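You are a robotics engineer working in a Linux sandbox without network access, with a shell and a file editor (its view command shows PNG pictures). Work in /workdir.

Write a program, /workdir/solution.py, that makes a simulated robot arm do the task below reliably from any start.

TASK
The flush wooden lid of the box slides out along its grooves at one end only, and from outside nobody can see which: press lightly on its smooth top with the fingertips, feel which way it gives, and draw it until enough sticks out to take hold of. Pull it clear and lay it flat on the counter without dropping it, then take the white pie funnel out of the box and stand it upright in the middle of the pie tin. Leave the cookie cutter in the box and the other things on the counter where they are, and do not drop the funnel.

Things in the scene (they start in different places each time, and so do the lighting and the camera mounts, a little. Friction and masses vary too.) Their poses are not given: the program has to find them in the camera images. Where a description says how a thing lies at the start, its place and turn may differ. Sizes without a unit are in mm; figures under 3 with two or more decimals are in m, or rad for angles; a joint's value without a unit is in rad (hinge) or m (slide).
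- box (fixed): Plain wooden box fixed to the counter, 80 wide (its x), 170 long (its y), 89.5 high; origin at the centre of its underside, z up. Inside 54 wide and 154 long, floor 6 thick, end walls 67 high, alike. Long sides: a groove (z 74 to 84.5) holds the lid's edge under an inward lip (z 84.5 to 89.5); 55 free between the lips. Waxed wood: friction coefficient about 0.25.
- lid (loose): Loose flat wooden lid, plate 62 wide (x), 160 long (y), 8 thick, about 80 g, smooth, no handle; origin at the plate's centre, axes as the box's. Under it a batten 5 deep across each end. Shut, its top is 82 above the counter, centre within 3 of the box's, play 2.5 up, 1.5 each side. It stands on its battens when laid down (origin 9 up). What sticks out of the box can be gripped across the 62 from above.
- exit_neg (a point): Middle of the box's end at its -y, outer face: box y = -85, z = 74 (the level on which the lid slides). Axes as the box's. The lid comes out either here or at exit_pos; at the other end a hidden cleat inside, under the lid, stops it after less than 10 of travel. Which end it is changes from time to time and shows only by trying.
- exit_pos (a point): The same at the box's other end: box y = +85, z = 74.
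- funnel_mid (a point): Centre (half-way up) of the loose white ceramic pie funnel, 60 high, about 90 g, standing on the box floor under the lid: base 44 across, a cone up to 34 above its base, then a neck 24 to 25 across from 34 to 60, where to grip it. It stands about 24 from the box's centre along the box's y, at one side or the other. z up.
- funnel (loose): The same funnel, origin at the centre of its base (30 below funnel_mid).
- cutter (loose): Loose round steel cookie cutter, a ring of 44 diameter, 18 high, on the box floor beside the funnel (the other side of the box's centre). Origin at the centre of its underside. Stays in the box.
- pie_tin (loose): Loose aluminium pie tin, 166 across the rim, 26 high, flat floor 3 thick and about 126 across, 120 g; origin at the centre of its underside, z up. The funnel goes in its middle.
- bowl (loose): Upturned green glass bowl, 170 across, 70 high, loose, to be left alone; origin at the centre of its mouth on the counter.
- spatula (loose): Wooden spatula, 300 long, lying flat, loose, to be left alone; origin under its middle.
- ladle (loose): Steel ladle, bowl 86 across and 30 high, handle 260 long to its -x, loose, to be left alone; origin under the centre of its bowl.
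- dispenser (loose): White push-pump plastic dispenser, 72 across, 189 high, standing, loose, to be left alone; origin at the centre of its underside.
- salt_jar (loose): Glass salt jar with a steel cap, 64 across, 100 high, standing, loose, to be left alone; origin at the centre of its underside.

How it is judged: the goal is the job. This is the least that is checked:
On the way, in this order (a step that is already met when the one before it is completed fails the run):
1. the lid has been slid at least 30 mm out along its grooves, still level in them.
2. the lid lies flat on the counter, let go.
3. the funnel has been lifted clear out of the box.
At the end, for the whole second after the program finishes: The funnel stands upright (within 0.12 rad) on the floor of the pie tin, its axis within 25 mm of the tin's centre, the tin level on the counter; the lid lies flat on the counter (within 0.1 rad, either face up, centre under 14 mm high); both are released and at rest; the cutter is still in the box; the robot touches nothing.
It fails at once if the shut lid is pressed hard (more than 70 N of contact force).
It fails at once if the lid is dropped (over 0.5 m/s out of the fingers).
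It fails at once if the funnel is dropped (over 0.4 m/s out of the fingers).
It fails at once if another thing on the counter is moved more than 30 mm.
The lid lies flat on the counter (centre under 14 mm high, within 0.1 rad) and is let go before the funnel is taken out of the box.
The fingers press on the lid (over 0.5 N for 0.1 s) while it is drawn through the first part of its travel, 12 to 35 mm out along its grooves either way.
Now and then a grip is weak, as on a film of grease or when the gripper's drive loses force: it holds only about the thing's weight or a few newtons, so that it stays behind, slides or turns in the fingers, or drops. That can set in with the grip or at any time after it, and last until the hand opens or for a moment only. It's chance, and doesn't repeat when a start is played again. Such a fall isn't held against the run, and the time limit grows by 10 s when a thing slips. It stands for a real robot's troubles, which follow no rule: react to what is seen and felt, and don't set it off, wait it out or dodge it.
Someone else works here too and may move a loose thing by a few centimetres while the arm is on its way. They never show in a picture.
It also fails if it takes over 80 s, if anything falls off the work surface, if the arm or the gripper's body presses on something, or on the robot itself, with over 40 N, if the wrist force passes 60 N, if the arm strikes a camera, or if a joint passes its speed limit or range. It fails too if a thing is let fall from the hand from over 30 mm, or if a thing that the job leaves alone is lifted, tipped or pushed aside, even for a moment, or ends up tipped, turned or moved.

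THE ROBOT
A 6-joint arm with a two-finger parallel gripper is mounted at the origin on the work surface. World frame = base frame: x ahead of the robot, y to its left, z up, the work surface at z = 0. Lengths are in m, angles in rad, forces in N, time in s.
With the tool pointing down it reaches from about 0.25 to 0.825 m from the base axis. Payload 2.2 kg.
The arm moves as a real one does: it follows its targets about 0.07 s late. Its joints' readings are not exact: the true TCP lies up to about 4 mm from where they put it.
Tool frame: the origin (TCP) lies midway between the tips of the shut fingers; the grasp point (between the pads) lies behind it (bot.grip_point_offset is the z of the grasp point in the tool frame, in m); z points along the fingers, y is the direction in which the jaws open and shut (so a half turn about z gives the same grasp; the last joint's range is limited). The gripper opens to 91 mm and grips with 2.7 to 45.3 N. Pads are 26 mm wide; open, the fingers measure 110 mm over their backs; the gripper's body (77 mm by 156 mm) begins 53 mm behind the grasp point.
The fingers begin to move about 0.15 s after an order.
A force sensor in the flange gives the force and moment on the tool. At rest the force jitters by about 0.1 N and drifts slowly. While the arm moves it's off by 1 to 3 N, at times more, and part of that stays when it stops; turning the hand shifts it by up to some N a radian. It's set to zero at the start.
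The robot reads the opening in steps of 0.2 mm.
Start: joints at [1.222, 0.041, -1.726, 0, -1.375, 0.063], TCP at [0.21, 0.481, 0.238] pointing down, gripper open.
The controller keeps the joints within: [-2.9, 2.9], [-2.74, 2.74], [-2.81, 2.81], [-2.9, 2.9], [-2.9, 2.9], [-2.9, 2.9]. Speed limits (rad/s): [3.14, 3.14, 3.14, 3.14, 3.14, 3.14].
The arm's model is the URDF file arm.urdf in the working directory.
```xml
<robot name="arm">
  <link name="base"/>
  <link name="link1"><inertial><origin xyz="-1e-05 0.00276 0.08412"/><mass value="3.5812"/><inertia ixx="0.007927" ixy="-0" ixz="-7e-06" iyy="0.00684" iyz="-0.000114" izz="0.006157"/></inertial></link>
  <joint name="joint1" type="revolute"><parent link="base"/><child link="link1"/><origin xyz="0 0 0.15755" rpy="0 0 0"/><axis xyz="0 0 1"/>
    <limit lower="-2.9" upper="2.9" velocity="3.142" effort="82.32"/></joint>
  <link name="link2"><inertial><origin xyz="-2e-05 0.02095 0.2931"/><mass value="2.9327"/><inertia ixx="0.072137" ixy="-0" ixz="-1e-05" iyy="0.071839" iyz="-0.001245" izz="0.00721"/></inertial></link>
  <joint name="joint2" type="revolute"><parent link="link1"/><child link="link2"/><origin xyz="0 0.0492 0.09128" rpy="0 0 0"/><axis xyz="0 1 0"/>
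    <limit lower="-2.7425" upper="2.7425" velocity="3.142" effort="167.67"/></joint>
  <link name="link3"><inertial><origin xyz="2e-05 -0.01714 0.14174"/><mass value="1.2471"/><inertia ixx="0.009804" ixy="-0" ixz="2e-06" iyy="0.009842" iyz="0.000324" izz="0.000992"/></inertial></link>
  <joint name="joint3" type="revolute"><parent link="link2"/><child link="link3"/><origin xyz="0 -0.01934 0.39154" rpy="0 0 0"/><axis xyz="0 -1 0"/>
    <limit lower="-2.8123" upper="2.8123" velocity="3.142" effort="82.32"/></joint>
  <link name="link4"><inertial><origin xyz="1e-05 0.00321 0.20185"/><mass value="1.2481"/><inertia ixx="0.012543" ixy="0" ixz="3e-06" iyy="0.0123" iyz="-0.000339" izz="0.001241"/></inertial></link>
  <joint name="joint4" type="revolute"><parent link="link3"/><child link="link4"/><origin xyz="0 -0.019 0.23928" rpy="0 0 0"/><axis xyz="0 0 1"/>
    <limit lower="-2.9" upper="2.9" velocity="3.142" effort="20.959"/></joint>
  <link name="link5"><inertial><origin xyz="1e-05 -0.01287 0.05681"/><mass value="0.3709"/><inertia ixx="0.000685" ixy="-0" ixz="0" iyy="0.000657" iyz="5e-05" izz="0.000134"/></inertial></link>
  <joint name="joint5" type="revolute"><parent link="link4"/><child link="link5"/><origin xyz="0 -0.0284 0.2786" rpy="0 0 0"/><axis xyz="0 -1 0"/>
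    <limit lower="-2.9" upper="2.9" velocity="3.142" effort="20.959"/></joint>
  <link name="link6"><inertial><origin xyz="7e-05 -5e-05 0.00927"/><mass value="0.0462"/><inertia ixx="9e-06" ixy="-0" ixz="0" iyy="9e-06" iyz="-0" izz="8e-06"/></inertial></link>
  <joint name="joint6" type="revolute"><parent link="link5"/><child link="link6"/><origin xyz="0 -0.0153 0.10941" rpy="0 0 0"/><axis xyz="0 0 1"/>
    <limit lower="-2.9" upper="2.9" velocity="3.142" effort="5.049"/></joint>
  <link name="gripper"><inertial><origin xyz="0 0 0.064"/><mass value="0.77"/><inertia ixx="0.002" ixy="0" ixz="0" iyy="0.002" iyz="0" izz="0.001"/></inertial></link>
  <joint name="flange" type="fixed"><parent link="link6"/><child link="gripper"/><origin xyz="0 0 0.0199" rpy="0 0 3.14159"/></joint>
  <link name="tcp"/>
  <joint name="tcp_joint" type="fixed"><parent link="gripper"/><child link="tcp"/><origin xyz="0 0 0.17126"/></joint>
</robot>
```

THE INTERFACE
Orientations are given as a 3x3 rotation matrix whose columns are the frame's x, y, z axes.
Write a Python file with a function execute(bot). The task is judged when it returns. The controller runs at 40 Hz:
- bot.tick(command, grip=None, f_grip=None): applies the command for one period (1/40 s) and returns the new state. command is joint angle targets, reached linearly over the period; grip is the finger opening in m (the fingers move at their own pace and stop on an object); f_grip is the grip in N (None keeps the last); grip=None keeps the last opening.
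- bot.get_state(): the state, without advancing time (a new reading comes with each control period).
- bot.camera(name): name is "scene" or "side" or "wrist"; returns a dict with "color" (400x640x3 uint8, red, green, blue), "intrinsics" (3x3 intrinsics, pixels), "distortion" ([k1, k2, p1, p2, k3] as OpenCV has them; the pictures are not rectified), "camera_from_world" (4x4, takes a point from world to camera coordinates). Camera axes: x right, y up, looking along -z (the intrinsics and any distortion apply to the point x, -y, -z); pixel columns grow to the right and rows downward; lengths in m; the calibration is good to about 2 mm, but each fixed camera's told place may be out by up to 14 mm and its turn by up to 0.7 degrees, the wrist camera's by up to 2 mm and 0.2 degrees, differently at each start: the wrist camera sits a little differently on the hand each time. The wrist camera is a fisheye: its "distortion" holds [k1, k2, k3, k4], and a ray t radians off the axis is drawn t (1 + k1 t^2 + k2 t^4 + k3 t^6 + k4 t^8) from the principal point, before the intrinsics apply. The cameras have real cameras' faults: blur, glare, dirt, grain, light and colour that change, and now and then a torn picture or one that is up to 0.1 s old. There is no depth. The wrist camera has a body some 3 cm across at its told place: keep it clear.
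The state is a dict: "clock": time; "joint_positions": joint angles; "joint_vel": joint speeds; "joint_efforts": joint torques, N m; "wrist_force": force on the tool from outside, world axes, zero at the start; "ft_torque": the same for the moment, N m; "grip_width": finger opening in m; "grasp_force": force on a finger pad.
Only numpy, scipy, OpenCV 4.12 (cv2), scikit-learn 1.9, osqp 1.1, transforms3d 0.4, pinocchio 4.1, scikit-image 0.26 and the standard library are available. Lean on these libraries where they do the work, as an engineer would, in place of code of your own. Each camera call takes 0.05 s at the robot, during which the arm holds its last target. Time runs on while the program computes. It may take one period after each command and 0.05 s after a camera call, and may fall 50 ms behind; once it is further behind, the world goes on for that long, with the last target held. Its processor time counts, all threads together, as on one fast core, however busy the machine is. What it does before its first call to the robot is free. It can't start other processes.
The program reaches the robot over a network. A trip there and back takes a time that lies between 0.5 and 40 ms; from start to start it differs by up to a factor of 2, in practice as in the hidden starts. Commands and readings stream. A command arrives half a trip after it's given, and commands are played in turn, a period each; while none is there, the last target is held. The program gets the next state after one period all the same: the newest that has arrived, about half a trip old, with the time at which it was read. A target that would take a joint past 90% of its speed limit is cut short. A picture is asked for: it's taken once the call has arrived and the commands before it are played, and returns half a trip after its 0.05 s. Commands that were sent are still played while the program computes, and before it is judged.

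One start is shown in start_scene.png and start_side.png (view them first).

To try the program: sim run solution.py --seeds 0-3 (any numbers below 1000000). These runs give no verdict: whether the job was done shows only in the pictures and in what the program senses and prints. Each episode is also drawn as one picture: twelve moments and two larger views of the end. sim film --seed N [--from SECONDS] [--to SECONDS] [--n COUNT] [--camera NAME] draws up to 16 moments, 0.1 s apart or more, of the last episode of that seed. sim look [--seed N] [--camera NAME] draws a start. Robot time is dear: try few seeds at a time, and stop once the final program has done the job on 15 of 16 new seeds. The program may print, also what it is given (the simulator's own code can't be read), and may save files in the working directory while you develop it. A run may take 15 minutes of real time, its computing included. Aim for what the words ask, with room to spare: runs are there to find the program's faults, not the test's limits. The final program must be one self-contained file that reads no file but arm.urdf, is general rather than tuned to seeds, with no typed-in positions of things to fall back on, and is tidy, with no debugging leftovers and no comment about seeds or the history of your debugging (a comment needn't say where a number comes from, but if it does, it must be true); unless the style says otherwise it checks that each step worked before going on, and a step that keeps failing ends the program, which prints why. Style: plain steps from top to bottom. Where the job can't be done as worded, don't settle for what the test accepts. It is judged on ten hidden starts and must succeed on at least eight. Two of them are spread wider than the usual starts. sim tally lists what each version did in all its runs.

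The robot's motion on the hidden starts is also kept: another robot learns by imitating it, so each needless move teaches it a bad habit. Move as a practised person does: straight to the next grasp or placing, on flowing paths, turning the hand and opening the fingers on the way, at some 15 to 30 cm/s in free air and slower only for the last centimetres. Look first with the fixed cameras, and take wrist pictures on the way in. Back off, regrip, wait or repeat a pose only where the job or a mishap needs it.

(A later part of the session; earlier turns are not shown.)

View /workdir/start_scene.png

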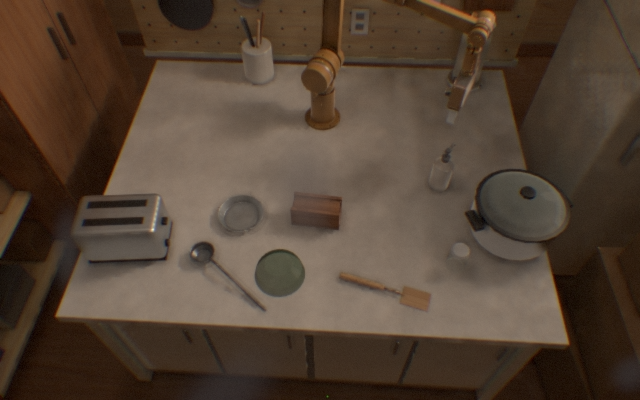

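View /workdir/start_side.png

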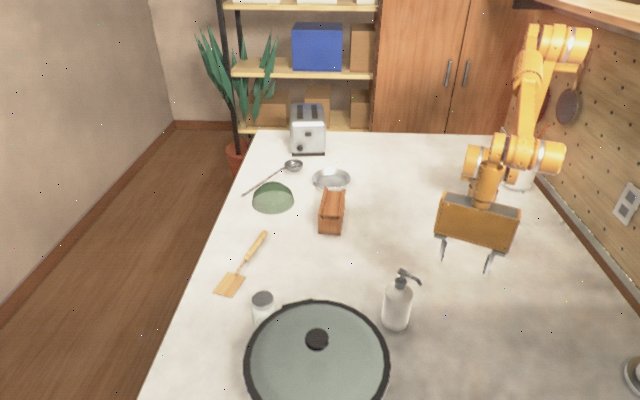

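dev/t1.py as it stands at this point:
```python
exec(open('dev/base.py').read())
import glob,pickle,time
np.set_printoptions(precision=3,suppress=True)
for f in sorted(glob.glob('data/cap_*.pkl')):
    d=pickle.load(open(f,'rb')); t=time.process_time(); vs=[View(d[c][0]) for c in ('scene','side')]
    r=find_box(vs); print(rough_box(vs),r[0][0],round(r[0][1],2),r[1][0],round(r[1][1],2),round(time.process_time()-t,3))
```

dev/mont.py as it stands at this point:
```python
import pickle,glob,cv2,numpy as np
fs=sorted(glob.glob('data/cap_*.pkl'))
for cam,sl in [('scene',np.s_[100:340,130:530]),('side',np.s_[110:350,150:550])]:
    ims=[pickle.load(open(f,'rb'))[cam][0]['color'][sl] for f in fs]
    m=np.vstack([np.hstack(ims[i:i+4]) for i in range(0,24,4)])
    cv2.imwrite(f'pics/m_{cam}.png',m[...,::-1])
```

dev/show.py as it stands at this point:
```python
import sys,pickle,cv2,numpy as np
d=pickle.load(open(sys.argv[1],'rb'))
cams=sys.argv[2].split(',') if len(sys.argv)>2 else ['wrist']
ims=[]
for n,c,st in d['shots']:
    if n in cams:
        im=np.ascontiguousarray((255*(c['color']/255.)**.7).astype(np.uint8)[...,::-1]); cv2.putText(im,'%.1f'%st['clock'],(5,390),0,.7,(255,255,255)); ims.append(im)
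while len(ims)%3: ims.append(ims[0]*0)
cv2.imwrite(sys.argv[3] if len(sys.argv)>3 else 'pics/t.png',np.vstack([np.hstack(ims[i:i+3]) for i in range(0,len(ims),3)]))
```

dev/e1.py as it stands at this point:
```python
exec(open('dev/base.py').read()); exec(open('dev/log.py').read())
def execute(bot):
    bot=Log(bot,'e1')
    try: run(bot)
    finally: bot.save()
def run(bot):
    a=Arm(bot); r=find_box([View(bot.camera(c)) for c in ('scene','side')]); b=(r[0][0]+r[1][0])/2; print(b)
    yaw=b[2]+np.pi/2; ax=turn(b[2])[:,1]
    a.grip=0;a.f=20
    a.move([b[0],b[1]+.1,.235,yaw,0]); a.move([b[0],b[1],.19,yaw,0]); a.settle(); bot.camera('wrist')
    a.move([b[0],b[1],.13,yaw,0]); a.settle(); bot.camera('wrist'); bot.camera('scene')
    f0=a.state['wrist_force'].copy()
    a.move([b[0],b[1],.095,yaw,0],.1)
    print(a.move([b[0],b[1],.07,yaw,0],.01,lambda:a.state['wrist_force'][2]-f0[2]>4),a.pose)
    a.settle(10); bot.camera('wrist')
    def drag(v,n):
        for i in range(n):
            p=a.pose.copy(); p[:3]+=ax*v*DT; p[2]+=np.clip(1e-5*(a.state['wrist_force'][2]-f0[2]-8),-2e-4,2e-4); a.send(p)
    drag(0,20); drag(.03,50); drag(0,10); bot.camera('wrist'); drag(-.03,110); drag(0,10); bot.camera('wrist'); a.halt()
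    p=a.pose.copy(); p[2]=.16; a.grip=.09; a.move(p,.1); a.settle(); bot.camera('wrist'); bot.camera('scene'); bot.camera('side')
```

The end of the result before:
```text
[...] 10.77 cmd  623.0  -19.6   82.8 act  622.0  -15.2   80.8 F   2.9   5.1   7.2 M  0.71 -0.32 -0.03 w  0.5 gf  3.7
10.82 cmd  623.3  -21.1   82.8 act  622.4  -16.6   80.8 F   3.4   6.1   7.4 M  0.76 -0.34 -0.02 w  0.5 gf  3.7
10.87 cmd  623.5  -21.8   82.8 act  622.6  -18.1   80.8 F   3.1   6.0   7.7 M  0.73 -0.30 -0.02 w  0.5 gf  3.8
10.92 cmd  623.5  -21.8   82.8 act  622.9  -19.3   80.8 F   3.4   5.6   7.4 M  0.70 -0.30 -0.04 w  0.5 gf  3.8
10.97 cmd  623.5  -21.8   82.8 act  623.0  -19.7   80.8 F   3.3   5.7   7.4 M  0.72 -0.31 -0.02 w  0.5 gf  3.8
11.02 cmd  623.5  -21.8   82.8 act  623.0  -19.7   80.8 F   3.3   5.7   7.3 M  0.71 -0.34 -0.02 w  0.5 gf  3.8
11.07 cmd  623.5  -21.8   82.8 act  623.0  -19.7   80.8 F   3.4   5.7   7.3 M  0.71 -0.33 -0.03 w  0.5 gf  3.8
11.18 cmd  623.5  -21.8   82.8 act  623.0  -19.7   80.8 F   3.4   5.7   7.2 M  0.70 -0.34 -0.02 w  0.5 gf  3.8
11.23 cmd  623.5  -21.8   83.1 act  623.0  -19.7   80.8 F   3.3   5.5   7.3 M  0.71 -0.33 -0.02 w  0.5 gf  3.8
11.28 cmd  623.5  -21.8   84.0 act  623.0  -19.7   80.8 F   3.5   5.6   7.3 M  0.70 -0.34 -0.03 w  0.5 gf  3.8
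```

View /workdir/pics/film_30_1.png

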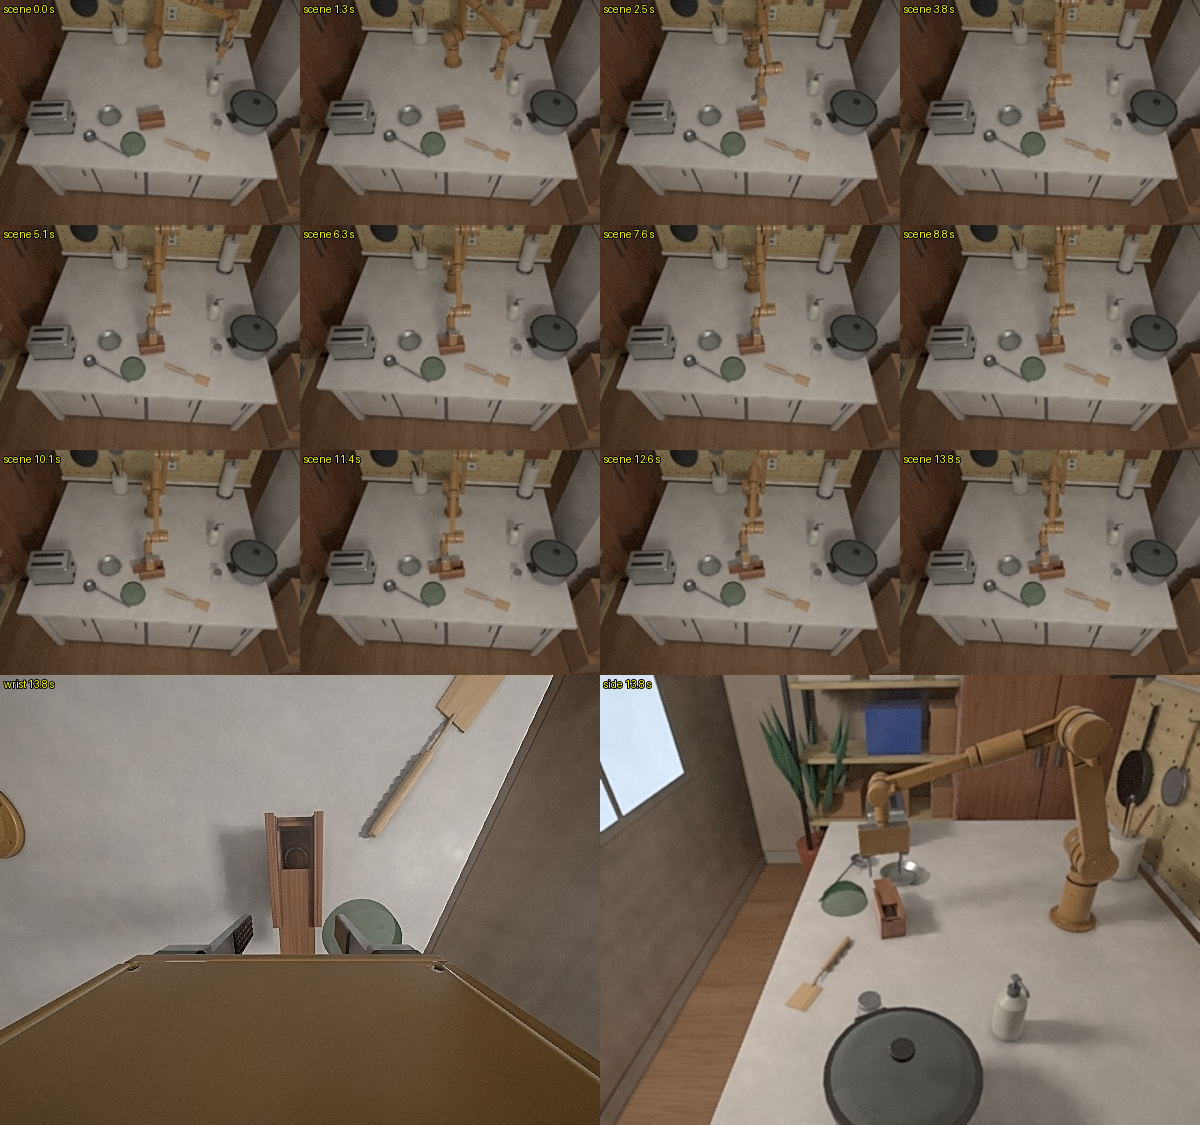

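```bash
cd /workdir; cat > dev/t2.py <<'E'
exec(open('dev/base.py').read())
import glob,pickle,time
np.set_printoptions(precision=3,suppress=True)
def ring(v,z,r,corner,cell,shape,floor):
    p=cv2.GaussianBlur(v.plan(v.light,z,corner,cell,shape),(0,0),.7)
    gx,gy=np.gradient(p); g=gx+1j*gy; f=g*g/(np.abs(g)**2+floor**2)
    n=int(r/cell)+3; k=np.add.outer(np.arange(-n,n+1),1j*np.arange(-n,n+1))
    w=np.exp(-.5*(np.abs(k)-r/cell)**2/.8**2); k=w*np.exp(2j*np.angle(k))/w.sum()
    return cv2.filter2D(f.real,-1,k.real,borderType=0)+cv2.filter2D(f.imag,-1,k.imag,borderType=0)
ims=[]
for f in sorted(glob.glob('data/cap_*.pkl')):
    d=pickle.load(open(f,'rb')); t=time.process_time(); vs=[View(d[c][0]) for c in ('scene','side')]
    S=[ring(v,.026,.081,CORNER,CELL,SHAPE,.02)+ring(v,.003,.063,CORNER,CELL,SHAPE,.02) for v in vs]
    sc=(S[0]+ndimage.maximum_filter(S[1],13))*REACH
    i=np.unravel_index(sc.argmax(),SHAPE); far=np.linalg.norm(GRID-GRID[i],axis=2)>.06
    j=np.unravel_index((sc*far).argmax(),SHAPE)
    print(GRID[i],'%.2f (%.2f)'%(sc[i],S[0][i]),GRID[j],'%.2f (%.2f)'%(sc[j],S[0][j]),round(time.process_time()-t,3))
    v=vs[0]; p=v.plan(v.rgb,0,CORNER,CELL,SHAPE).copy()
    L=cv2.GaussianBlur(v.plan(v.light,0,CORNER,CELL,SHAPE),(0,0),1); W=cv2.GaussianBlur(v.plan(v.wood,0,CORNER,CELL,SHAPE),(0,0),1)
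    e=np.hypot(*np.gradient(L))+np.hypot(*np.gradient(W)); m=e>max(.025,3*np.median(e[REACH]))
    p[m,0]=255; cv2.circle(p,(int(i[1]),int(i[0])),16,(0,0,255)); ims.append(p)
cv2.imwrite('pics/t.png',np.vstack([np.hstack(ims[i:i+4]) for i in range(0,24,4)])[...,::-1])
E
OMP_NUM_THREADS=1 python dev/t2.py
```

View /workdir/pics/t.png

```text
[ 0.75  -0.065] 2.25 (1.22) [ 0.435 -0.41 ] 1.96 (1.09) 0.055
[ 0.6  -0.26] 2.34 (1.41) [ 0.805 -0.08 ] 2.24 (1.11) 0.049
[ 0.5  -0.38] 2.33 (1.27) [ 0.81  -0.105] 1.70 (0.61) 0.055
[ 0.67 -0.22] 2.27 (1.30) [ 0.815 -0.075] 1.96 (0.78) 0.052
[ 0.515 -0.38 ] 2.20 (1.15) [ 0.785 -0.1  ] 2.14 (1.12) 0.052
[ 0.51  -0.405] 1.85 (1.12) [ 0.81 -0.1 ] 1.81 (0.80) 0.045
[ 0.48  -0.385] 1.86 (1.04) [ 0.815 -0.09 ] 1.62 (0.66) 0.054
[ 0.785 -0.13 ] 2.35 (1.18) [ 0.435 -0.225] 1.93 (1.17) 0.063
[ 0.775 -0.105] 2.22 (1.06) [ 0.41 -0.34] 1.75 (1.03) 0.057
[ 0.47 -0.24] 2.26 (1.22) [ 0.815 -0.08 ] 1.99 (1.09) 0.061
[ 0.78 -0.11] 2.41 (1.23) [ 0.405 -0.475] 1.96 (1.10) 0.049
[ 0.46  -0.395] 2.20 (1.18) [ 0.81  -0.125] 1.85 (0.94) 0.051
[ 0.78 -0.09] 2.43 (1.24) [ 0.56 -0.34] 2.20 (1.21) 0.053
[ 0.59 -0.35] 2.13 (1.11) [ 0.81  -0.105] 2.12 (0.91) 0.05
[ 0.81  -0.105] 2.20 (1.04) [ 0.555 -0.3  ] 1.92 (1.17) 0.051
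[ 0.8  -0.14] 2.34 (1.15) [ 0.59  -0.225] 2.16 (1.12) 0.049
[ 0.48  -0.295] 2.01 (1.14) [0.615 0.135] 1.54 (0.80) 0.051
[ 0.415 -0.415] 2.16 (1.31) [ 0.81  -0.095] 1.80 (0.67) 0.05
[ 0.785 -0.1  ] 2.33 (1.14) [ 0.36 -0.31] 2.10 (1.22) 0.05
[ 0.655 -0.21 ] 2.23 (1.21) [ 0.81  -0.075] 2.14 (1.14) 0.051
[ 0.805 -0.14 ] 2.43 (1.22) [ 0.435 -0.245] 2.17 (1.20) 0.051
[ 0.425 -0.465] 2.11 (1.04) [ 0.81  -0.105] 2.10 (1.07) 0.052
[ 0.775 -0.115] 2.41 (1.21) [ 0.555 -0.38 ] 2.30 (1.34) 0.052
[ 0.8   -0.055] 2.38 (1.19) [ 0.45  -0.335] 2.03 (1.13) 0.054
```

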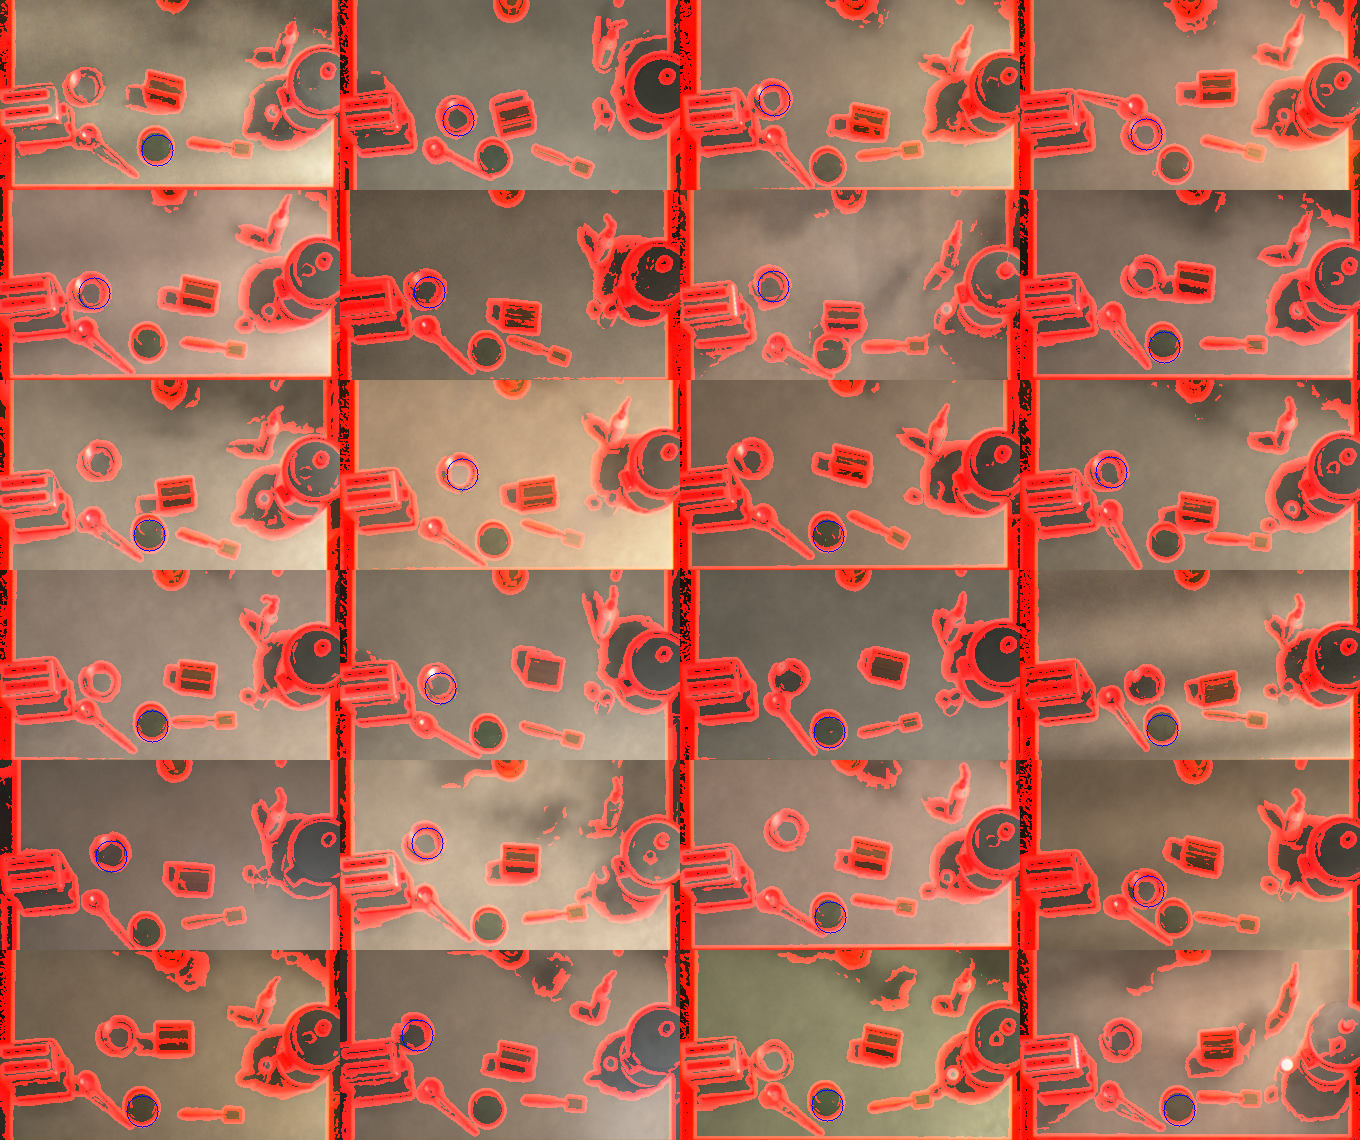

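```bash
cd /workdir; cat > solution.py <<'E'
"""Slide the lid off the box, lay it down, and stand the pie funnel in the pie tin."""
from collections import deque
from contextlib import contextmanager

import cv2
import numpy as np
import pinocchio as pin
from scipy import ndimage
from scipy.optimize import least_squares
from scipy.spatial.transform import Rotation

cv2.setNumThreads(1)

DT = 1 / 40
FAST, TURN_RATE = 0.28, 1.5           # m/s and rad/s in free air
UP = np.array([0.0, 0.0, 1.0])

# Solids are unions of blocks, each given by its low and high corner.
BOX = np.array([[[-40, -85, 0], [40, 85, 67]],
                [[-40, -85, 0], [-27.5, 85, 89.5]],
                [[27.5, -85, 0], [40, 85, 89.5]]]) / 1000
LID = np.array([[[-31, -80, -4], [31, 80, 4]]]) / 1000
BOX_END, BOX_TOP, LID_TOP, LID_LENGTH, LID_WIDTH = 0.085, 0.0895, 0.082, 0.160, 0.062
SHUT_BOX = np.vstack([BOX, LID + [0, 0, LID_TOP - 0.004]])


class Failure(Exception):
    """A step that could not be made to work."""


def rotation(yaw, pitch=0.0, roll=0.0):
    return Rotation.from_euler("ZYX", [yaw, pitch, roll]).as_matrix()


def nearest(angle, wanted):
    """The angle, give or take half turns, that lies nearest to the wanted one."""
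    return wanted + (angle - wanted + np.pi / 2) % np.pi - np.pi / 2


def placed(x, y, yaw):
    return pin.SE3(rotation(yaw), np.array([x, y, 0.0]))


def to_world(frame, points):
    return np.asarray(points, float) @ frame.rotation.T + frame.translation


def to_local(frame, points):
    return (np.asarray(points, float) - frame.translation) @ frame.rotation


# ---------------------------------------------------------------- motion

class Arm:
    """Streams hand poses (x, y, z, yaw, tilt). Straight moves pass through a smoothing
    window, so that one flows into the next unless the arm is told to settle."""

    WINDOW = np.hanning(16)[1:-1] / np.hanning(16).sum()
    COMPLIANCE = 3e-5                 # m per N and period

    def __init__(self, bot):
        self.model = pin.buildModelFromUrdf("arm.urdf")
        self.data = self.model.createData()
        self.tcp = self.model.getFrameId("tcp")
        self.bot = bot
        self.state = bot.get_state()
        self.q = np.array(self.state["joint_positions"])
        hand = self.hand()
        self.pose = np.r_[hand.translation, np.arctan2(hand.rotation[1, 0], hand.rotation[0, 0]), 0]
        self.path = deque([self.pose] * len(self.WINDOW), len(self.WINDOW))
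        self.forces = deque([self.state["wrist_force"]], 6)
        self.zero = np.zeros(3)
        self.opening = self.squeeze = self.soft = None
        self.give = np.zeros(5)

    def hand(self, q=None):
        q = np.array(self.state["joint_positions"]) if q is None else q
        pin.framesForwardKinematics(self.model, self.data, q)
        return self.data.oMf[self.tcp].copy()

    @property
    def position(self):
        return self.hand().translation

    @property
    def width(self):
        return self.state["grip_width"]

    @property
    def force(self):
        return self.forces[-1] - self.zero

    def tare(self):
        self.zero = np.mean(self.forces, 0)

    def fingers(self, opening, squeeze=None):
        self.opening, self.squeeze = opening, squeeze

    def step(self, pose):
        self.path.append(pose)
        if self.soft:
            axes, press = self.soft
            self.give[:3] += np.clip(self.COMPLIANCE * axes @ (self.force - press * UP), -4e-4, 4e-4)
        self.pose = self.WINDOW @ np.array(self.path) + self.give
        goal = pin.SE3(rotation(*self.pose[3:], np.pi), self.pose[:3])
        for _ in range(3):
            error = pin.log6(self.hand(self.q).actInv(goal)).vector
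            jac = pin.computeFrameJacobian(self.model, self.data, self.q, self.tcp)
            self.q = self.q + np.linalg.solve(jac.T @ jac + 1e-5 * np.eye(6), jac.T @ error)
        if np.any(np.abs(self.q) > self.model.upperPositionLimit - 0.02) or np.abs(error).max() > 0.005:
            raise Failure("the next pose is out of the arm's reach")
        self.state = self.bot.tick(self.q, self.opening, self.squeeze)
        self.forces.append(self.state["wrist_force"])

    def move(self, point, speed=FAST, yaw=None, tilt=None, until=None):
        """Head for a point. Stops short and returns True as soon as until() holds."""
        start = self.path[-1]
        goal = np.r_[point, start[3] if yaw is None else yaw, start[4] if tilt is None else tilt]
        change = np.abs(goal - start)
        duration = max(np.linalg.norm(change[:3]) / speed, change[3:].max() / TURN_RATE)
        return self.follow(np.linspace(start, goal, int(np.ceil(duration / DT)) + 1)[1:], until)

    def settle(self, periods=17, until=None):
        return self.follow([self.path[-1]] * periods, until)

    def follow(self, poses, until):
        for pose in poses:
            self.step(pose)
            if until and until():
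                self.path.extend([self.pose - self.give] * len(self.path))
                return True
        return False

    @contextmanager
    def yielding(self, stiff_axis, press=0.0):
        """Give way to forces across stiff_axis, while pressing down with the given force."""
        self.soft = np.eye(3) - np.outer(stiff_axis, stiff_axis), press
        yield
        self.path.extend([pose + self.give for pose in self.path])
        self.soft, self.give = None, np.zeros(5)

    def look(self, name="wrist"):
        return View(self.bot.camera(name), name == "wrist", self.hand(), self.width)


# ---------------------------------------------------------------- vision

def crosses(blocks, eye, points):
    """Whether the rays from the eye through the points meet any of the blocks."""
    inverse = 1 / ((points - eye).reshape(-1, 3).T + 1e-12)
    hit = np.zeros(inverse.shape[1], bool)
    for low, high in blocks - eye:
        a, b = low[:, None] * inverse, high[:, None] * inverse
        hit |= np.minimum(a, b).max(0) < np.maximum(a, b).min(0)
    return hit.reshape(points.shape[:-1])


class Grid:
    """A square-celled patch of the horizontal plane; rows run along x, columns along y."""

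    def __init__(self, centre, half_x, half_y, cell):
        self.cell = cell
        self.shape = 2 * round(half_x / cell) + 1, 2 * round(half_y / cell) + 1
        self.xy = centre[:2] + (np.stack(np.indices(self.shape), -1) - np.array(self.shape) // 2) * cell

    def best(self, score):
        index = np.unravel_index(np.argmax(score), self.shape)
        return self.xy[index], score[index]


TABLE = Grid(np.array([0.45, 0.0]), 0.48, 0.85, 0.005)
REACH = np.abs(np.linalg.norm(TABLE.xy, axis=2) - 0.535) < 0.275


class View:
    """One picture, as log brightness and as redness, which tells wood in any light."""

    def __init__(self, shot, on_wrist, hand, width):
        self.lens = cv2.fisheye if on_wrist else cv2
        self.intrinsics = np.array(shot["intrinsics"], float)
        self.distortion = np.array(shot["distortion"], float)
        self.frame = pin.SE3(np.diag([1.0, -1, -1, 1]) @ shot["camera_from_world"]).inverse()
        colour = cv2.medianBlur(shot["color"], 3) if on_wrist else shot["color"]
        logs = cv2.split(cv2.log(cv2.GaussianBlur(colour.astype(np.float32), (0, 0), 0.7) + 6))
        self.light, self.redness = sum(logs) / 3, logs[0] - logs[1]
        self.hand = hand
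        finger = np.array([[[-0.016, width / 2 - 0.003, -0.07], [0.016, width / 2 + 0.014, 0.003]],
                           [[-0.020, width / 2 - 0.003, -0.07], [0.020, width / 2 + 0.035, -0.05]]])
        other = np.sort(finger * [1, -1, 1], axis=1)
        self.gripper = np.vstack([finger, other, [[[-0.041, -0.081, -0.12], [0.041, 0.081, -0.062]]]])

    @property
    def eye(self):
        return self.frame.translation

    def hidden(self, points):
        """Whether the gripper is seen in the direction of the points."""
        return crosses(self.gripper, to_local(self.hand, self.eye), to_local(self.hand, points))

    def sample(self, image, points):
        """The image's values at world points; NaN where they can't be seen."""
        local = to_local(self.frame, points).reshape(-1, 1, 3)
        pixels = self.lens.projectPoints(local, np.zeros(3), np.zeros(3), self.intrinsics, self.distortion)[0]
        values = ndimage.map_coordinates(image, pixels.reshape(-1, 2).T[::-1], order=1, cval=np.nan)
        return np.where(self.hidden(points), np.nan, values.reshape(points.shape[:-1]))

    def plan(self, image, grid, z):
        """The image as seen from above, for things at height z."""
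        x, y = grid.xy[0, 0]
        to_camera = self.frame.inverse().homogeneous[:3] @ [[0, grid.cell, x], [grid.cell, 0, y], [0, 0, z], [0, 0, 1]]
        maps = self.lens.initUndistortRectifyMap(self.intrinsics, self.distortion, np.linalg.inv(to_camera),
                                                 np.eye(3), grid.shape[::-1], cv2.CV_32FC1)
        return cv2.remap(image, *maps, cv2.INTER_LINEAR, borderMode=cv2.BORDER_REPLICATE)


def outline(blocks, eye, gap=0.008):
    """Points on the silhouette of a solid, and the outward directions there."""
    points, normals = [], []
    for block in blocks:
        for k, a, b in np.ndindex(3, 2, 2):
            i, j = (k + 1) % 3, (k + 2) % 3
            if ((eye[i] > block[a, i]) == a) != ((eye[j] > block[b, j]) == b):
                run = np.arange(block[0, k] + gap / 2, block[1, k], gap)
                edge = np.zeros((len(run), 3))
                edge[:, k], edge[:, i], edge[:, j] = run, block[a, i], block[b, j]
                normal = np.cross(edge - eye, np.eye(3)[k])
                normal *= np.sum(normal * (edge - block.mean(0)), 1, keepdims=True)
                points.append(edge)
                normals.append(normal / np.linalg.norm(normal, axis=1, keepdims=True))
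    points, normals = np.vstack(points), np.vstack(normals)
    outer = ~crosses(blocks, eye, points + 0.002 * normals)
    return points[outer], normals[outer]


def fit_outline(view, blocks, frame, ranges, free=(0, 1, 5)):
    """Moves a wooden solid's frame until its silhouette lies on the picture's edges.
    Returns the frame and the share of the visible silhouette that agrees."""
    free = list(free)
    for reach in ranges:
        points, normals = outline(blocks, to_local(frame, view.eye))
        pixel = np.linalg.norm(view.eye - frame.translation) / view.intrinsics[0, 0]
        offsets = np.linspace(-reach, reach, 33)
        profiles = view.sample(view.redness, to_world(frame, points[:, None] + offsets[:, None] * normals[:, None]))
        blur = max(0.7, 0.6 * pixel / (offsets[1] - offsets[0]))
        fall = np.nan_to_num(-ndimage.gaussian_filter1d(profiles, blur, axis=1, order=1, truncate=2.5))
        seen = np.isfinite(profiles[:, 14:19]).all(1)
        if seen.sum() < 12:
            return frame, 0.0
        found, strength = offsets[fall.argmax(1)][seen], fall.max(1)[seen]
        weight = np.clip(strength / max(np.percentile(strength, 60), 1e-6), 0, 1)
        jac = np.hstack([normals, np.cross(points, normals)])[seen][:, free] * weight[:, None]
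        fit = least_squares(lambda d: jac @ d - weight * found, np.zeros(len(free)), lambda d: jac,
                            loss="cauchy", f_scale=reach / 6, x_scale="jac", gtol=None, max_nfev=12)
        twist = np.zeros(6)
        twist[free] = fit.x
        frame = frame * pin.exp6(twist)
    return frame, np.mean((np.abs(fit.fun) < 1.5 * pixel * weight) & (weight > 0.25))


def find_box(scene, side):
    """The shut box's frame as each of the two fixed cameras has it."""
    scores = []
    for view in (scene, side):
        wood = ndimage.white_tophat(cv2.blur(view.plan(view.redness, TABLE, 0.045), (3, 3)), 45)
        scores.append(cv2.blur(ndimage.grey_opening(wood, 11), (17, 17)))
    both = np.minimum(*[ndimage.maximum_filter(score, 7) for score in scores])
    xy, _ = TABLE.best((both + 0.2 * scores[0]) * REACH)
    guess, _ = max((fit_outline(scene, SHUT_BOX, placed(*xy, yaw), (0.05, 0.025)) for yaw in (-0.8, 0, 0.8, 1.6)),
                   key=lambda fit: fit[1])
    return [fit_outline(view, SHUT_BOX, guess, (0.05, 0.025, 0.015)) for view in (scene, side)]


def ring_score(view, grid, z, radius):
    """How well edges follow a level circle about each cell of the grid (at most 1)."""
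    dx, dy = np.gradient(cv2.GaussianBlur(view.plan(view.light, grid, z), (0, 0), 0.7))
    slope = dx + 1j * dy
    doubled = slope ** 2 / (np.abs(slope) ** 2 + 0.02 ** 2)
    if view.lens is cv2.fisheye:
        doubled[view.hidden(np.dstack([grid.xy, np.full(grid.shape, z)]))] = 0
    span = np.arange(-int(radius / grid.cell) - 3, int(radius / grid.cell) + 4)
    spoke = np.add.outer(span, 1j * span)
    ring = np.exp(-(np.abs(spoke) - radius / grid.cell) ** 2 / 1.3)
    ring = ring / ring.sum() * np.exp(2j * np.angle(spoke))
    return sum(cv2.filter2D(part(doubled), -1, part(ring), borderType=cv2.BORDER_CONSTANT)
               for part in (np.real, np.imag))


def tin_score(view, grid):
    """The tin shows as two circles, its rim and the edge of its floor."""
    return ring_score(view, grid, 0.026, 0.081) + ring_score(view, grid, 0.003, 0.063)


def find_tin(scene, side):
    """The tin's centre. Unlike the bowl it has the counter's neutral colour."""
    scores = []
    for view in (scene, side):
        redness = view.plan(view.redness, TABLE, 0.02)
        counter = cv2.resize(ndimage.median_filter(redness[::6, ::6], 13), TABLE.shape[::-1])
        scores.append(tin_score(view, TABLE) - 8 * np.abs(cv2.blur(redness - counter, (19, 19))))
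    return TABLE.best((scores[0] + ndimage.maximum_filter(scores[1], 13)) * REACH)


def find_things(scene):
    """Cells of the counter that are not plain: things, and their sharper shadows."""
    edges = sum(np.hypot(*np.gradient(cv2.GaussianBlur(scene.plan(image, TABLE, 0), (0, 0), 1)))
                for image in (scene.light, scene.redness))
    marked = ndimage.binary_opening(edges > max(0.025, 3 * np.median(edges[REACH])), np.ones((2, 2)))
    return ndimage.binary_fill_holes(marked)


def yaw_of(frame):
    return np.arctan2(frame.rotation[1, 0], frame.rotation[0, 0])


def lid_tip(view, box, way):
    """How far from the box's centre the lid is seen to reach, and whether that is its very end."""
    along = np.arange(0.05, 0.2, 0.002)
    points = np.stack(np.broadcast_arrays(np.linspace(-0.018, 0.018, 9), way * along[:, None], LID_TOP), -1)
    strip = np.ma.median(np.ma.masked_invalid(view.sample(view.redness, to_world(box, points))), axis=1)
    beside = view.sample(view.redness, to_world(box, [[x, y, 0] for x in (-0.11, 0.11) for y in way * along[:20]]))
    wood = strip > (np.ma.median(strip[along < BOX_END]) + np.nanmedian(beside)) / 2
    ends = np.flatnonzero(ndimage.binary_opening(~wood.filled(True), np.ones(2)) & (along > BOX_END))
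    return (along[ends[0]], True) if len(ends) else (along[~np.ma.getmaskarray(strip)].max(), False)


def find_funnel(view, box):
    """The funnel's place in the open box: the palest thing in there."""
    xs, ys = np.arange(-0.020, 0.0201, 0.001), np.arange(-0.072, 0.0721, 0.001)
    points = np.stack(np.broadcast_arrays(xs[:, None], ys, 0.062), -1)
    pale = view.sample(view.light - 2 * view.redness, to_world(box, points))
    pale = np.nan_to_num(pale - np.nanmedian(pale))
    score = cv2.GaussianBlur(pale, (0, 0), 8)
    i, j = np.unravel_index(score.argmax(), score.shape)
    return to_world(box, [0, ys[j], 0])[:2], score[i, j]


# ---------------------------------------------------------------- the job

def choose_spot(things, box, way):
    """The nearest place for the lid where it and the gripper's body have room to spare."""
    local = to_local(box, np.dstack([TABLE.xy, np.zeros(TABLE.shape)]))
    across, along = local[..., 0], way * local[..., 1]
    room = ndimage.distance_transform_edt(~things) * TABLE.cell
    footprint = [(x, y, 0) for x in (-0.03, 0.03) for y in (-0.08, -0.04, 0, 0.04, 0.08)]
    footprint += [(x, y, 0) for x in (-0.07, 0.07) for y in (-0.03, 0.03)]
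    shifts = (footprint @ box.rotation.T)[:, :2] / TABLE.cell
    clearance = np.min([np.roll(room, -np.round(shift).astype(int), (0, 1)) for shift in shifts], axis=0)
    allowed = REACH & (np.linalg.norm(TABLE.xy, axis=2) > 0.29) & ((along > 0.185) | (np.abs(across) > 0.15))
    worth = 6 * np.minimum(clearance, 0.04) - np.hypot(across, along - 0.185)
    return TABLE.best(np.where(allowed, worth, -np.inf))[0]


def execute(bot):
    arm = Arm(bot)
    scene, side = arm.look("scene"), arm.look("side")
    (seen, q1), (other, q2) = find_box(scene, side)
    xy = (seen.translation + other.translation)[:2] / 2
    yaw = nearest(yaw_of(seen), np.arctan2(xy[1], xy[0]) - 0.5)
    box = placed(*xy, yaw)
    tin, q3 = find_tin(scene, side)
    things = find_things(scene)
    print("fixed", xy, yaw, q1, q2, tin, q3)

    arm.fingers(0.0, 20)
    above = to_world(box, [0, -0.014, 0.165])
    away = arm.position[:2] - above[:2]
    arm.move([*(above[:2] + 0.1 * away / np.linalg.norm(away)), arm.position[2]], yaw=yaw + np.pi / 2)
    arm.move(above)
    arm.settle()
    box, q = fit_outline(arm.look(), SHUT_BOX, box, (0.035, 0.016, 0.006))
    print("wrist", box.translation, yaw_of(box), q)
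    shift = (box.translation - seen.translation)[:2]
    tin = tin + shift
    things = ndimage.shift(things, shift / TABLE.cell, order=0, mode="nearest")
    axis = box.rotation[:, 1]

    arm.move(to_world(box, [0, -0.014, 0.105]), 0.2, yaw=yaw_of(box) + np.pi / 2)
    arm.move(to_world(box, [0, -0.014, LID_TOP + 0.007]), 0.1)
    arm.settle(4)
    arm.tare()
    if not arm.move(to_world(box, [0, -0.014, LID_TOP - 0.012]), 0.02, until=lambda: arm.force[2] > 2.5):
        raise Failure("no lid")
    level = arm.position[2] - LID_TOP
    z = arm.pose[2]
    start = to_local(box, arm.position)[1]
    felt = []

    def probed():
        gone = to_local(box, arm.position)[1] - start
        if 0.010 < gone < 0.022:
            felt.append(arm.force)
        return gone > 0.022 and -np.mean(felt, 0) @ axis > 0.46 * np.mean(felt, 0)[2]

    way = 1
    with arm.yielding(axis, 10):
        arm.move(to_world(box, [0, 0.004, z]), 0.04, until=probed)
        if arm.move(to_world(box, [0, 0.076, z]), 0.06, until=probed):
            way = -1
            start = to_local(box, arm.position)[1] - 0.005
            arm.move(to_world(box, [0, -0.076, z]), 0.07)
        arm.settle(12)
    tip = LID_LENGTH / 2 + 0.076 - way * start
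    print("level", level, "ratio", -np.mean(felt, 0) @ axis / np.mean(felt, 0)[2], np.mean(felt, 0), way)
    arm.move(to_world(box, [0, way * 0.076, 0.104]), 0.15)
    arm.settle(3)
    arm.fingers(0.082)
    arm.move(to_world(box, [0, way * 0.106, 0.112]), 0.1)
    arm.settle(until=lambda: arm.width > 0.078, periods=40)
    seen_tip, sure = lid_tip(arm.look(), box, way)
    print("tip", tip, seen_tip, sure)
    tip = seen_tip if sure else max(tip, seen_tip)
    if tip < 0.13:
        raise Failure("lid not out")
    arm.move(to_world(box, [0, way * 0.106, 0.0725 + level]), 0.1)
    arm.settle(10)
    arm.fingers(0.0, 30)
    arm.settle(5)
    arm.tare()
    with arm.yielding(axis):
        arm.settle(30, until=lambda: arm.state["grasp_force"] > 15)
        arm.settle(3)
        hold = arm.position[2] - level - 0.069
        print("lid grip", arm.width, arm.state["grasp_force"], hold)
        clear = 0.106 + BOX_END + LID_LENGTH - tip + 0.014
        arm.move(to_world(box, [0, way * clear, 0.0735 + level]), 0.12)
    spot = choose_spot(things, box, way) + way * axis[:2] * (0.106 + LID_LENGTH / 2 - tip)
    goal = to_local(box, [*spot, 0])
    print("spot", spot, goal)
    if way * goal[1] < clear:
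        arm.move(to_world(box, [np.clip(goal[0], -0.1, 0.1), way * clear, 0.075]), 0.2)
    arm.move([*spot, 0.045], 0.22)
    arm.move([*spot, hold + level + 0.008], 0.1)
    arm.settle(4)
    arm.tare()
    touched = arm.move([*spot, hold + level - 0.01], 0.02, until=lambda: arm.force[2] > 3)
    print("laid", touched, arm.position[2] - level - hold, arm.width)
    arm.fingers(0.082)
    arm.settle(20, until=lambda: arm.width > 0.072)

    yaw = nearest(yaw_of(box), np.arctan2(box.translation[1], box.translation[0]))
    arm.move([*spot, 0.125])
    arm.fingers(0.056)
    arm.move([*(box.translation[:2] - 0.015 * rotation(yaw)[:2, 0]), 0.135], yaw=yaw)
    arm.settle()
    view = arm.look()
    box2, q = fit_outline(view, BOX, box, (0.012, 0.006))
    funnel, q2 = find_funnel(view, box2)
    print("box again", to_local(box, box2.translation), q, "funnel", to_local(box2, [*funnel, 0]), q2)
    arm.move([*funnel, 0.105], 0.15)
    arm.move([*funnel, 0.044 + level], 0.1)
    arm.settle(8)
    arm.fingers(0.0, 20)
    arm.settle(30, until=lambda: arm.state["grasp_force"] > 10)
    arm.settle(3)
    hold = arm.position[2] - level - 0.006
    print("funnel grip", arm.width, arm.state["grasp_force"], hold)
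    arm.move([*funnel, 0.16], 0.18)
    arm.move([*((tin + funnel) / 2), 0.15])
    arm.move([*tin, 0.095])
    arm.settle()
    near = Grid(tin, 0.16, 0.16, 0.0025)
    found, q = near.best(tin_score(arm.look(), near))
    print("tin", found - tin, q)
    tin = found
    arm.move([*tin, hold + level + 0.025], 0.12)
    arm.move([*tin, hold + level + 0.011], 0.05)
    arm.tare()
    touched = arm.move([*tin, hold + level - 0.01], 0.02, until=lambda: arm.force[2] > 3)
    print("stood", touched, arm.position[2] - level - hold, arm.width)
    arm.fingers(0.06)
    arm.settle(20, until=lambda: arm.width > 0.04)
    arm.move([*tin, 0.12], 0.2)
    arm.settle()
    arm.look()
E
cat > dev/run.py <<'E'
exec(open('solution.py').read()); exec(open('dev/log.py').read())
np.set_printoptions(precision=4,suppress=True)
_ex=execute
def execute(bot):
    bot=Log(bot,'r')
    try: _ex(bot)
    finally: bot.save()
E
cat > dev/t3.py <<'E'
import sys; sys.path.insert(0,'.')
from solution import *
import glob,pickle,time
np.set_printoptions(precision=3,suppress=True)
H=pin.SE3(rotation(1.16,0,np.pi),np.array([.21,.48,.238]))
for f in sorted(glob.glob('data/cap_*.pkl')):
    d=pickle.load(open(f,'rb')); t=time.process_time(); vs=[View(d[c][0],False,H,.09) for c in ('scene','side')]
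    (a,q1),(b,q2)=find_box(*vs); t1=time.process_time(); tin=find_tin(*vs); th=find_things(vs[0]); t2=time.process_time()
    sp=[to_local(a,[*choose_spot(th,a,w),0])[:2] for w in (1,-1)]
    print(a.translation[:2],'%.2f %.2f'%(yaw_of(a),q1),b.translation[:2],'%.2f %.2f'%(yaw_of(b),q2),tin[0],'%.2f'%tin[1],*sp,'%.3f %.3f %.3f'%(t1-t,t2-t1,time.process_time()-t2))
E
OMP_NUM_THREADS=1 python dev/t3.py
```

```text
[ 0.484 -0.027] -0.25 0.97 [ 0.506 -0.019] -0.21 0.92 [ 0.435 -0.41 ] 1.94 [-0.009  0.221] [-0.111 -0.248] 0.142 0.056 0.037
[0.623 0.026] 0.22 1.00 [0.604 0.017] 0.15 0.62 [ 0.6   -0.265] 1.81 [-0.008  0.231] [ 0.002 -0.186] 0.121 0.049 0.021
[0.639 0.091] -0.19 0.98 [0.658 0.091] -0.18 0.93 [ 0.5  -0.38] 2.14 [-0.224  0.134] [-0.105 -0.266] 0.108 0.050 0.027
[0.471 0.13 ] 0.02 0.91 [0.464 0.127] 0.02 1.00 [ 0.67  -0.215] 2.00 [-0.002  0.19 ] [-0.137 -0.267] 0.117 0.051 0.021
[0.554 0.14 ] -0.20 1.00 [0.577 0.153] -0.19 0.98 [ 0.515 -0.385] 1.86 [-0.002  0.188] [-0.107 -0.272] 0.108 0.048 0.029
[0.66 0.05] -0.10 1.00 [0.668 0.066] -0.10 0.77 [ 0.51  -0.405] 1.51 [-0.012  0.225] [-0.    -0.291] 0.149 0.053 0.021
[ 0.664 -0.032] -0.03 1.00 [ 0.657 -0.029] -0.05 0.99 [ 0.5  -0.39] 1.73 [-0.037  0.236] [-0.027 -0.219] 0.116 0.052 0.029
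[0.487 0.02 ] -0.11 0.96 [0.494 0.015] -0.17 0.71 [ 0.435 -0.225] 1.74 [0.01  0.222] [-0.002 -0.187] 0.118 0.052 0.020
[0.599 0.029] 0.14 0.92 [0.57  0.012] 0.12 0.96 [ 0.415 -0.34 ] 1.17 [-0.098  0.227] [-0.228 -0.119] 0.110 0.050 0.020
[0.598 0.133] 0.13 1.00 [0.607 0.153] 0.12 0.87 [ 0.47 -0.24] 2.09 [-0.202  0.174] [-0.214 -0.147] 0.105 0.048 0.019
[0.457 0.007] -0.23 0.97 [0.489 0.012] -0.22 0.99 [ 0.405 -0.475] 1.63 [-0.07   0.218] [ 0.126 -0.259] 0.108 0.048 0.018
[0.68  0.036] -0.16 0.96 [0.674 0.044] -0.16 0.98 [ 0.46  -0.395] 1.95 [-0.079  0.214] [-0.107 -0.251] 0.109 0.048 0.017
[0.569 0.128] -0.13 1.00 [0.566 0.121] -0.08 0.65 [ 0.56 -0.34] 1.74 [-0.23   0.108] [-0.078 -0.286] 0.109 0.048 0.020
[0.536 0.164] -0.15 1.00 [0.528 0.166] -0.13 0.90 [ 0.585 -0.35 ] 2.15 [0.001 0.188] [ 0.075 -0.236] 0.107 0.047 0.017
[0.514 0.182] -0.22 1.00 [0.508 0.18 ] -0.19 0.56 [ 0.555 -0.3  ] 1.68 [-0.006  0.191] [-0.026 -0.269] 0.104 0.048 0.018
[0.625 0.138] 0.18 0.87 [0.639 0.122] 0.17 0.95 [ 0.59  -0.225] 1.87 [-0.177  0.202] [-0.213 -0.137] 0.106 0.048 0.019
[0.627 0.116] -0.08 1.00 [0.631 0.084] -0.06 0.99 [ 0.48  -0.295] 1.69 [0.008 0.19 ] [ 0.024 -0.275] 0.105 0.051 0.018
[0.531 0.051] -0.05 0.94 [0.524 0.038] -0.05 0.99 [ 0.415 -0.415] 1.72 [-0.002  0.219] [-0.095 -0.241] 0.109 0.048 0.023
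[0.516 0.098] -0.20 0.98 [0.554 0.099] -0.20 0.96 [ 0.36 -0.31] 1.39 [-0.     0.196] [ 0.08  -0.293] 0.170 0.098 0.023
[0.512 0.058] -0.21 0.93 [0.502 0.065] -0.16 0.54 [ 0.655 -0.21 ] 1.78 [0.03  0.207] [-0.022 -0.32 ] 0.150 0.064 0.018
[0.472 0.018] 0.00 0.96 [0.48  0.012] 0.01 1.00 [ 0.435 -0.25 ] 2.09 [-0.002  0.222] [-0.002 -0.188] 0.113 0.049 0.018
[0.577 0.03 ] -0.18 0.98 [0.566 0.039] -0.18 0.80 [ 0.425 -0.465] 1.86 [-0.007  0.222] [-0.006 -0.291] 0.111 0.049 0.017
[0.501 0.151] -0.19 1.00 [0.51  0.137] -0.15 0.60 [ 0.555 -0.38 ] 2.10 [0.023 0.191] [-0.019 -0.28 ] 0.108 0.048 0.020
[0.513 0.139] 0.06 0.94 [0.524 0.128] 0.05 0.94 [ 0.45  -0.335] 1.54 [-0.002  0.187] [-0.053 -0.256] 0.126 0.061 0.024
```

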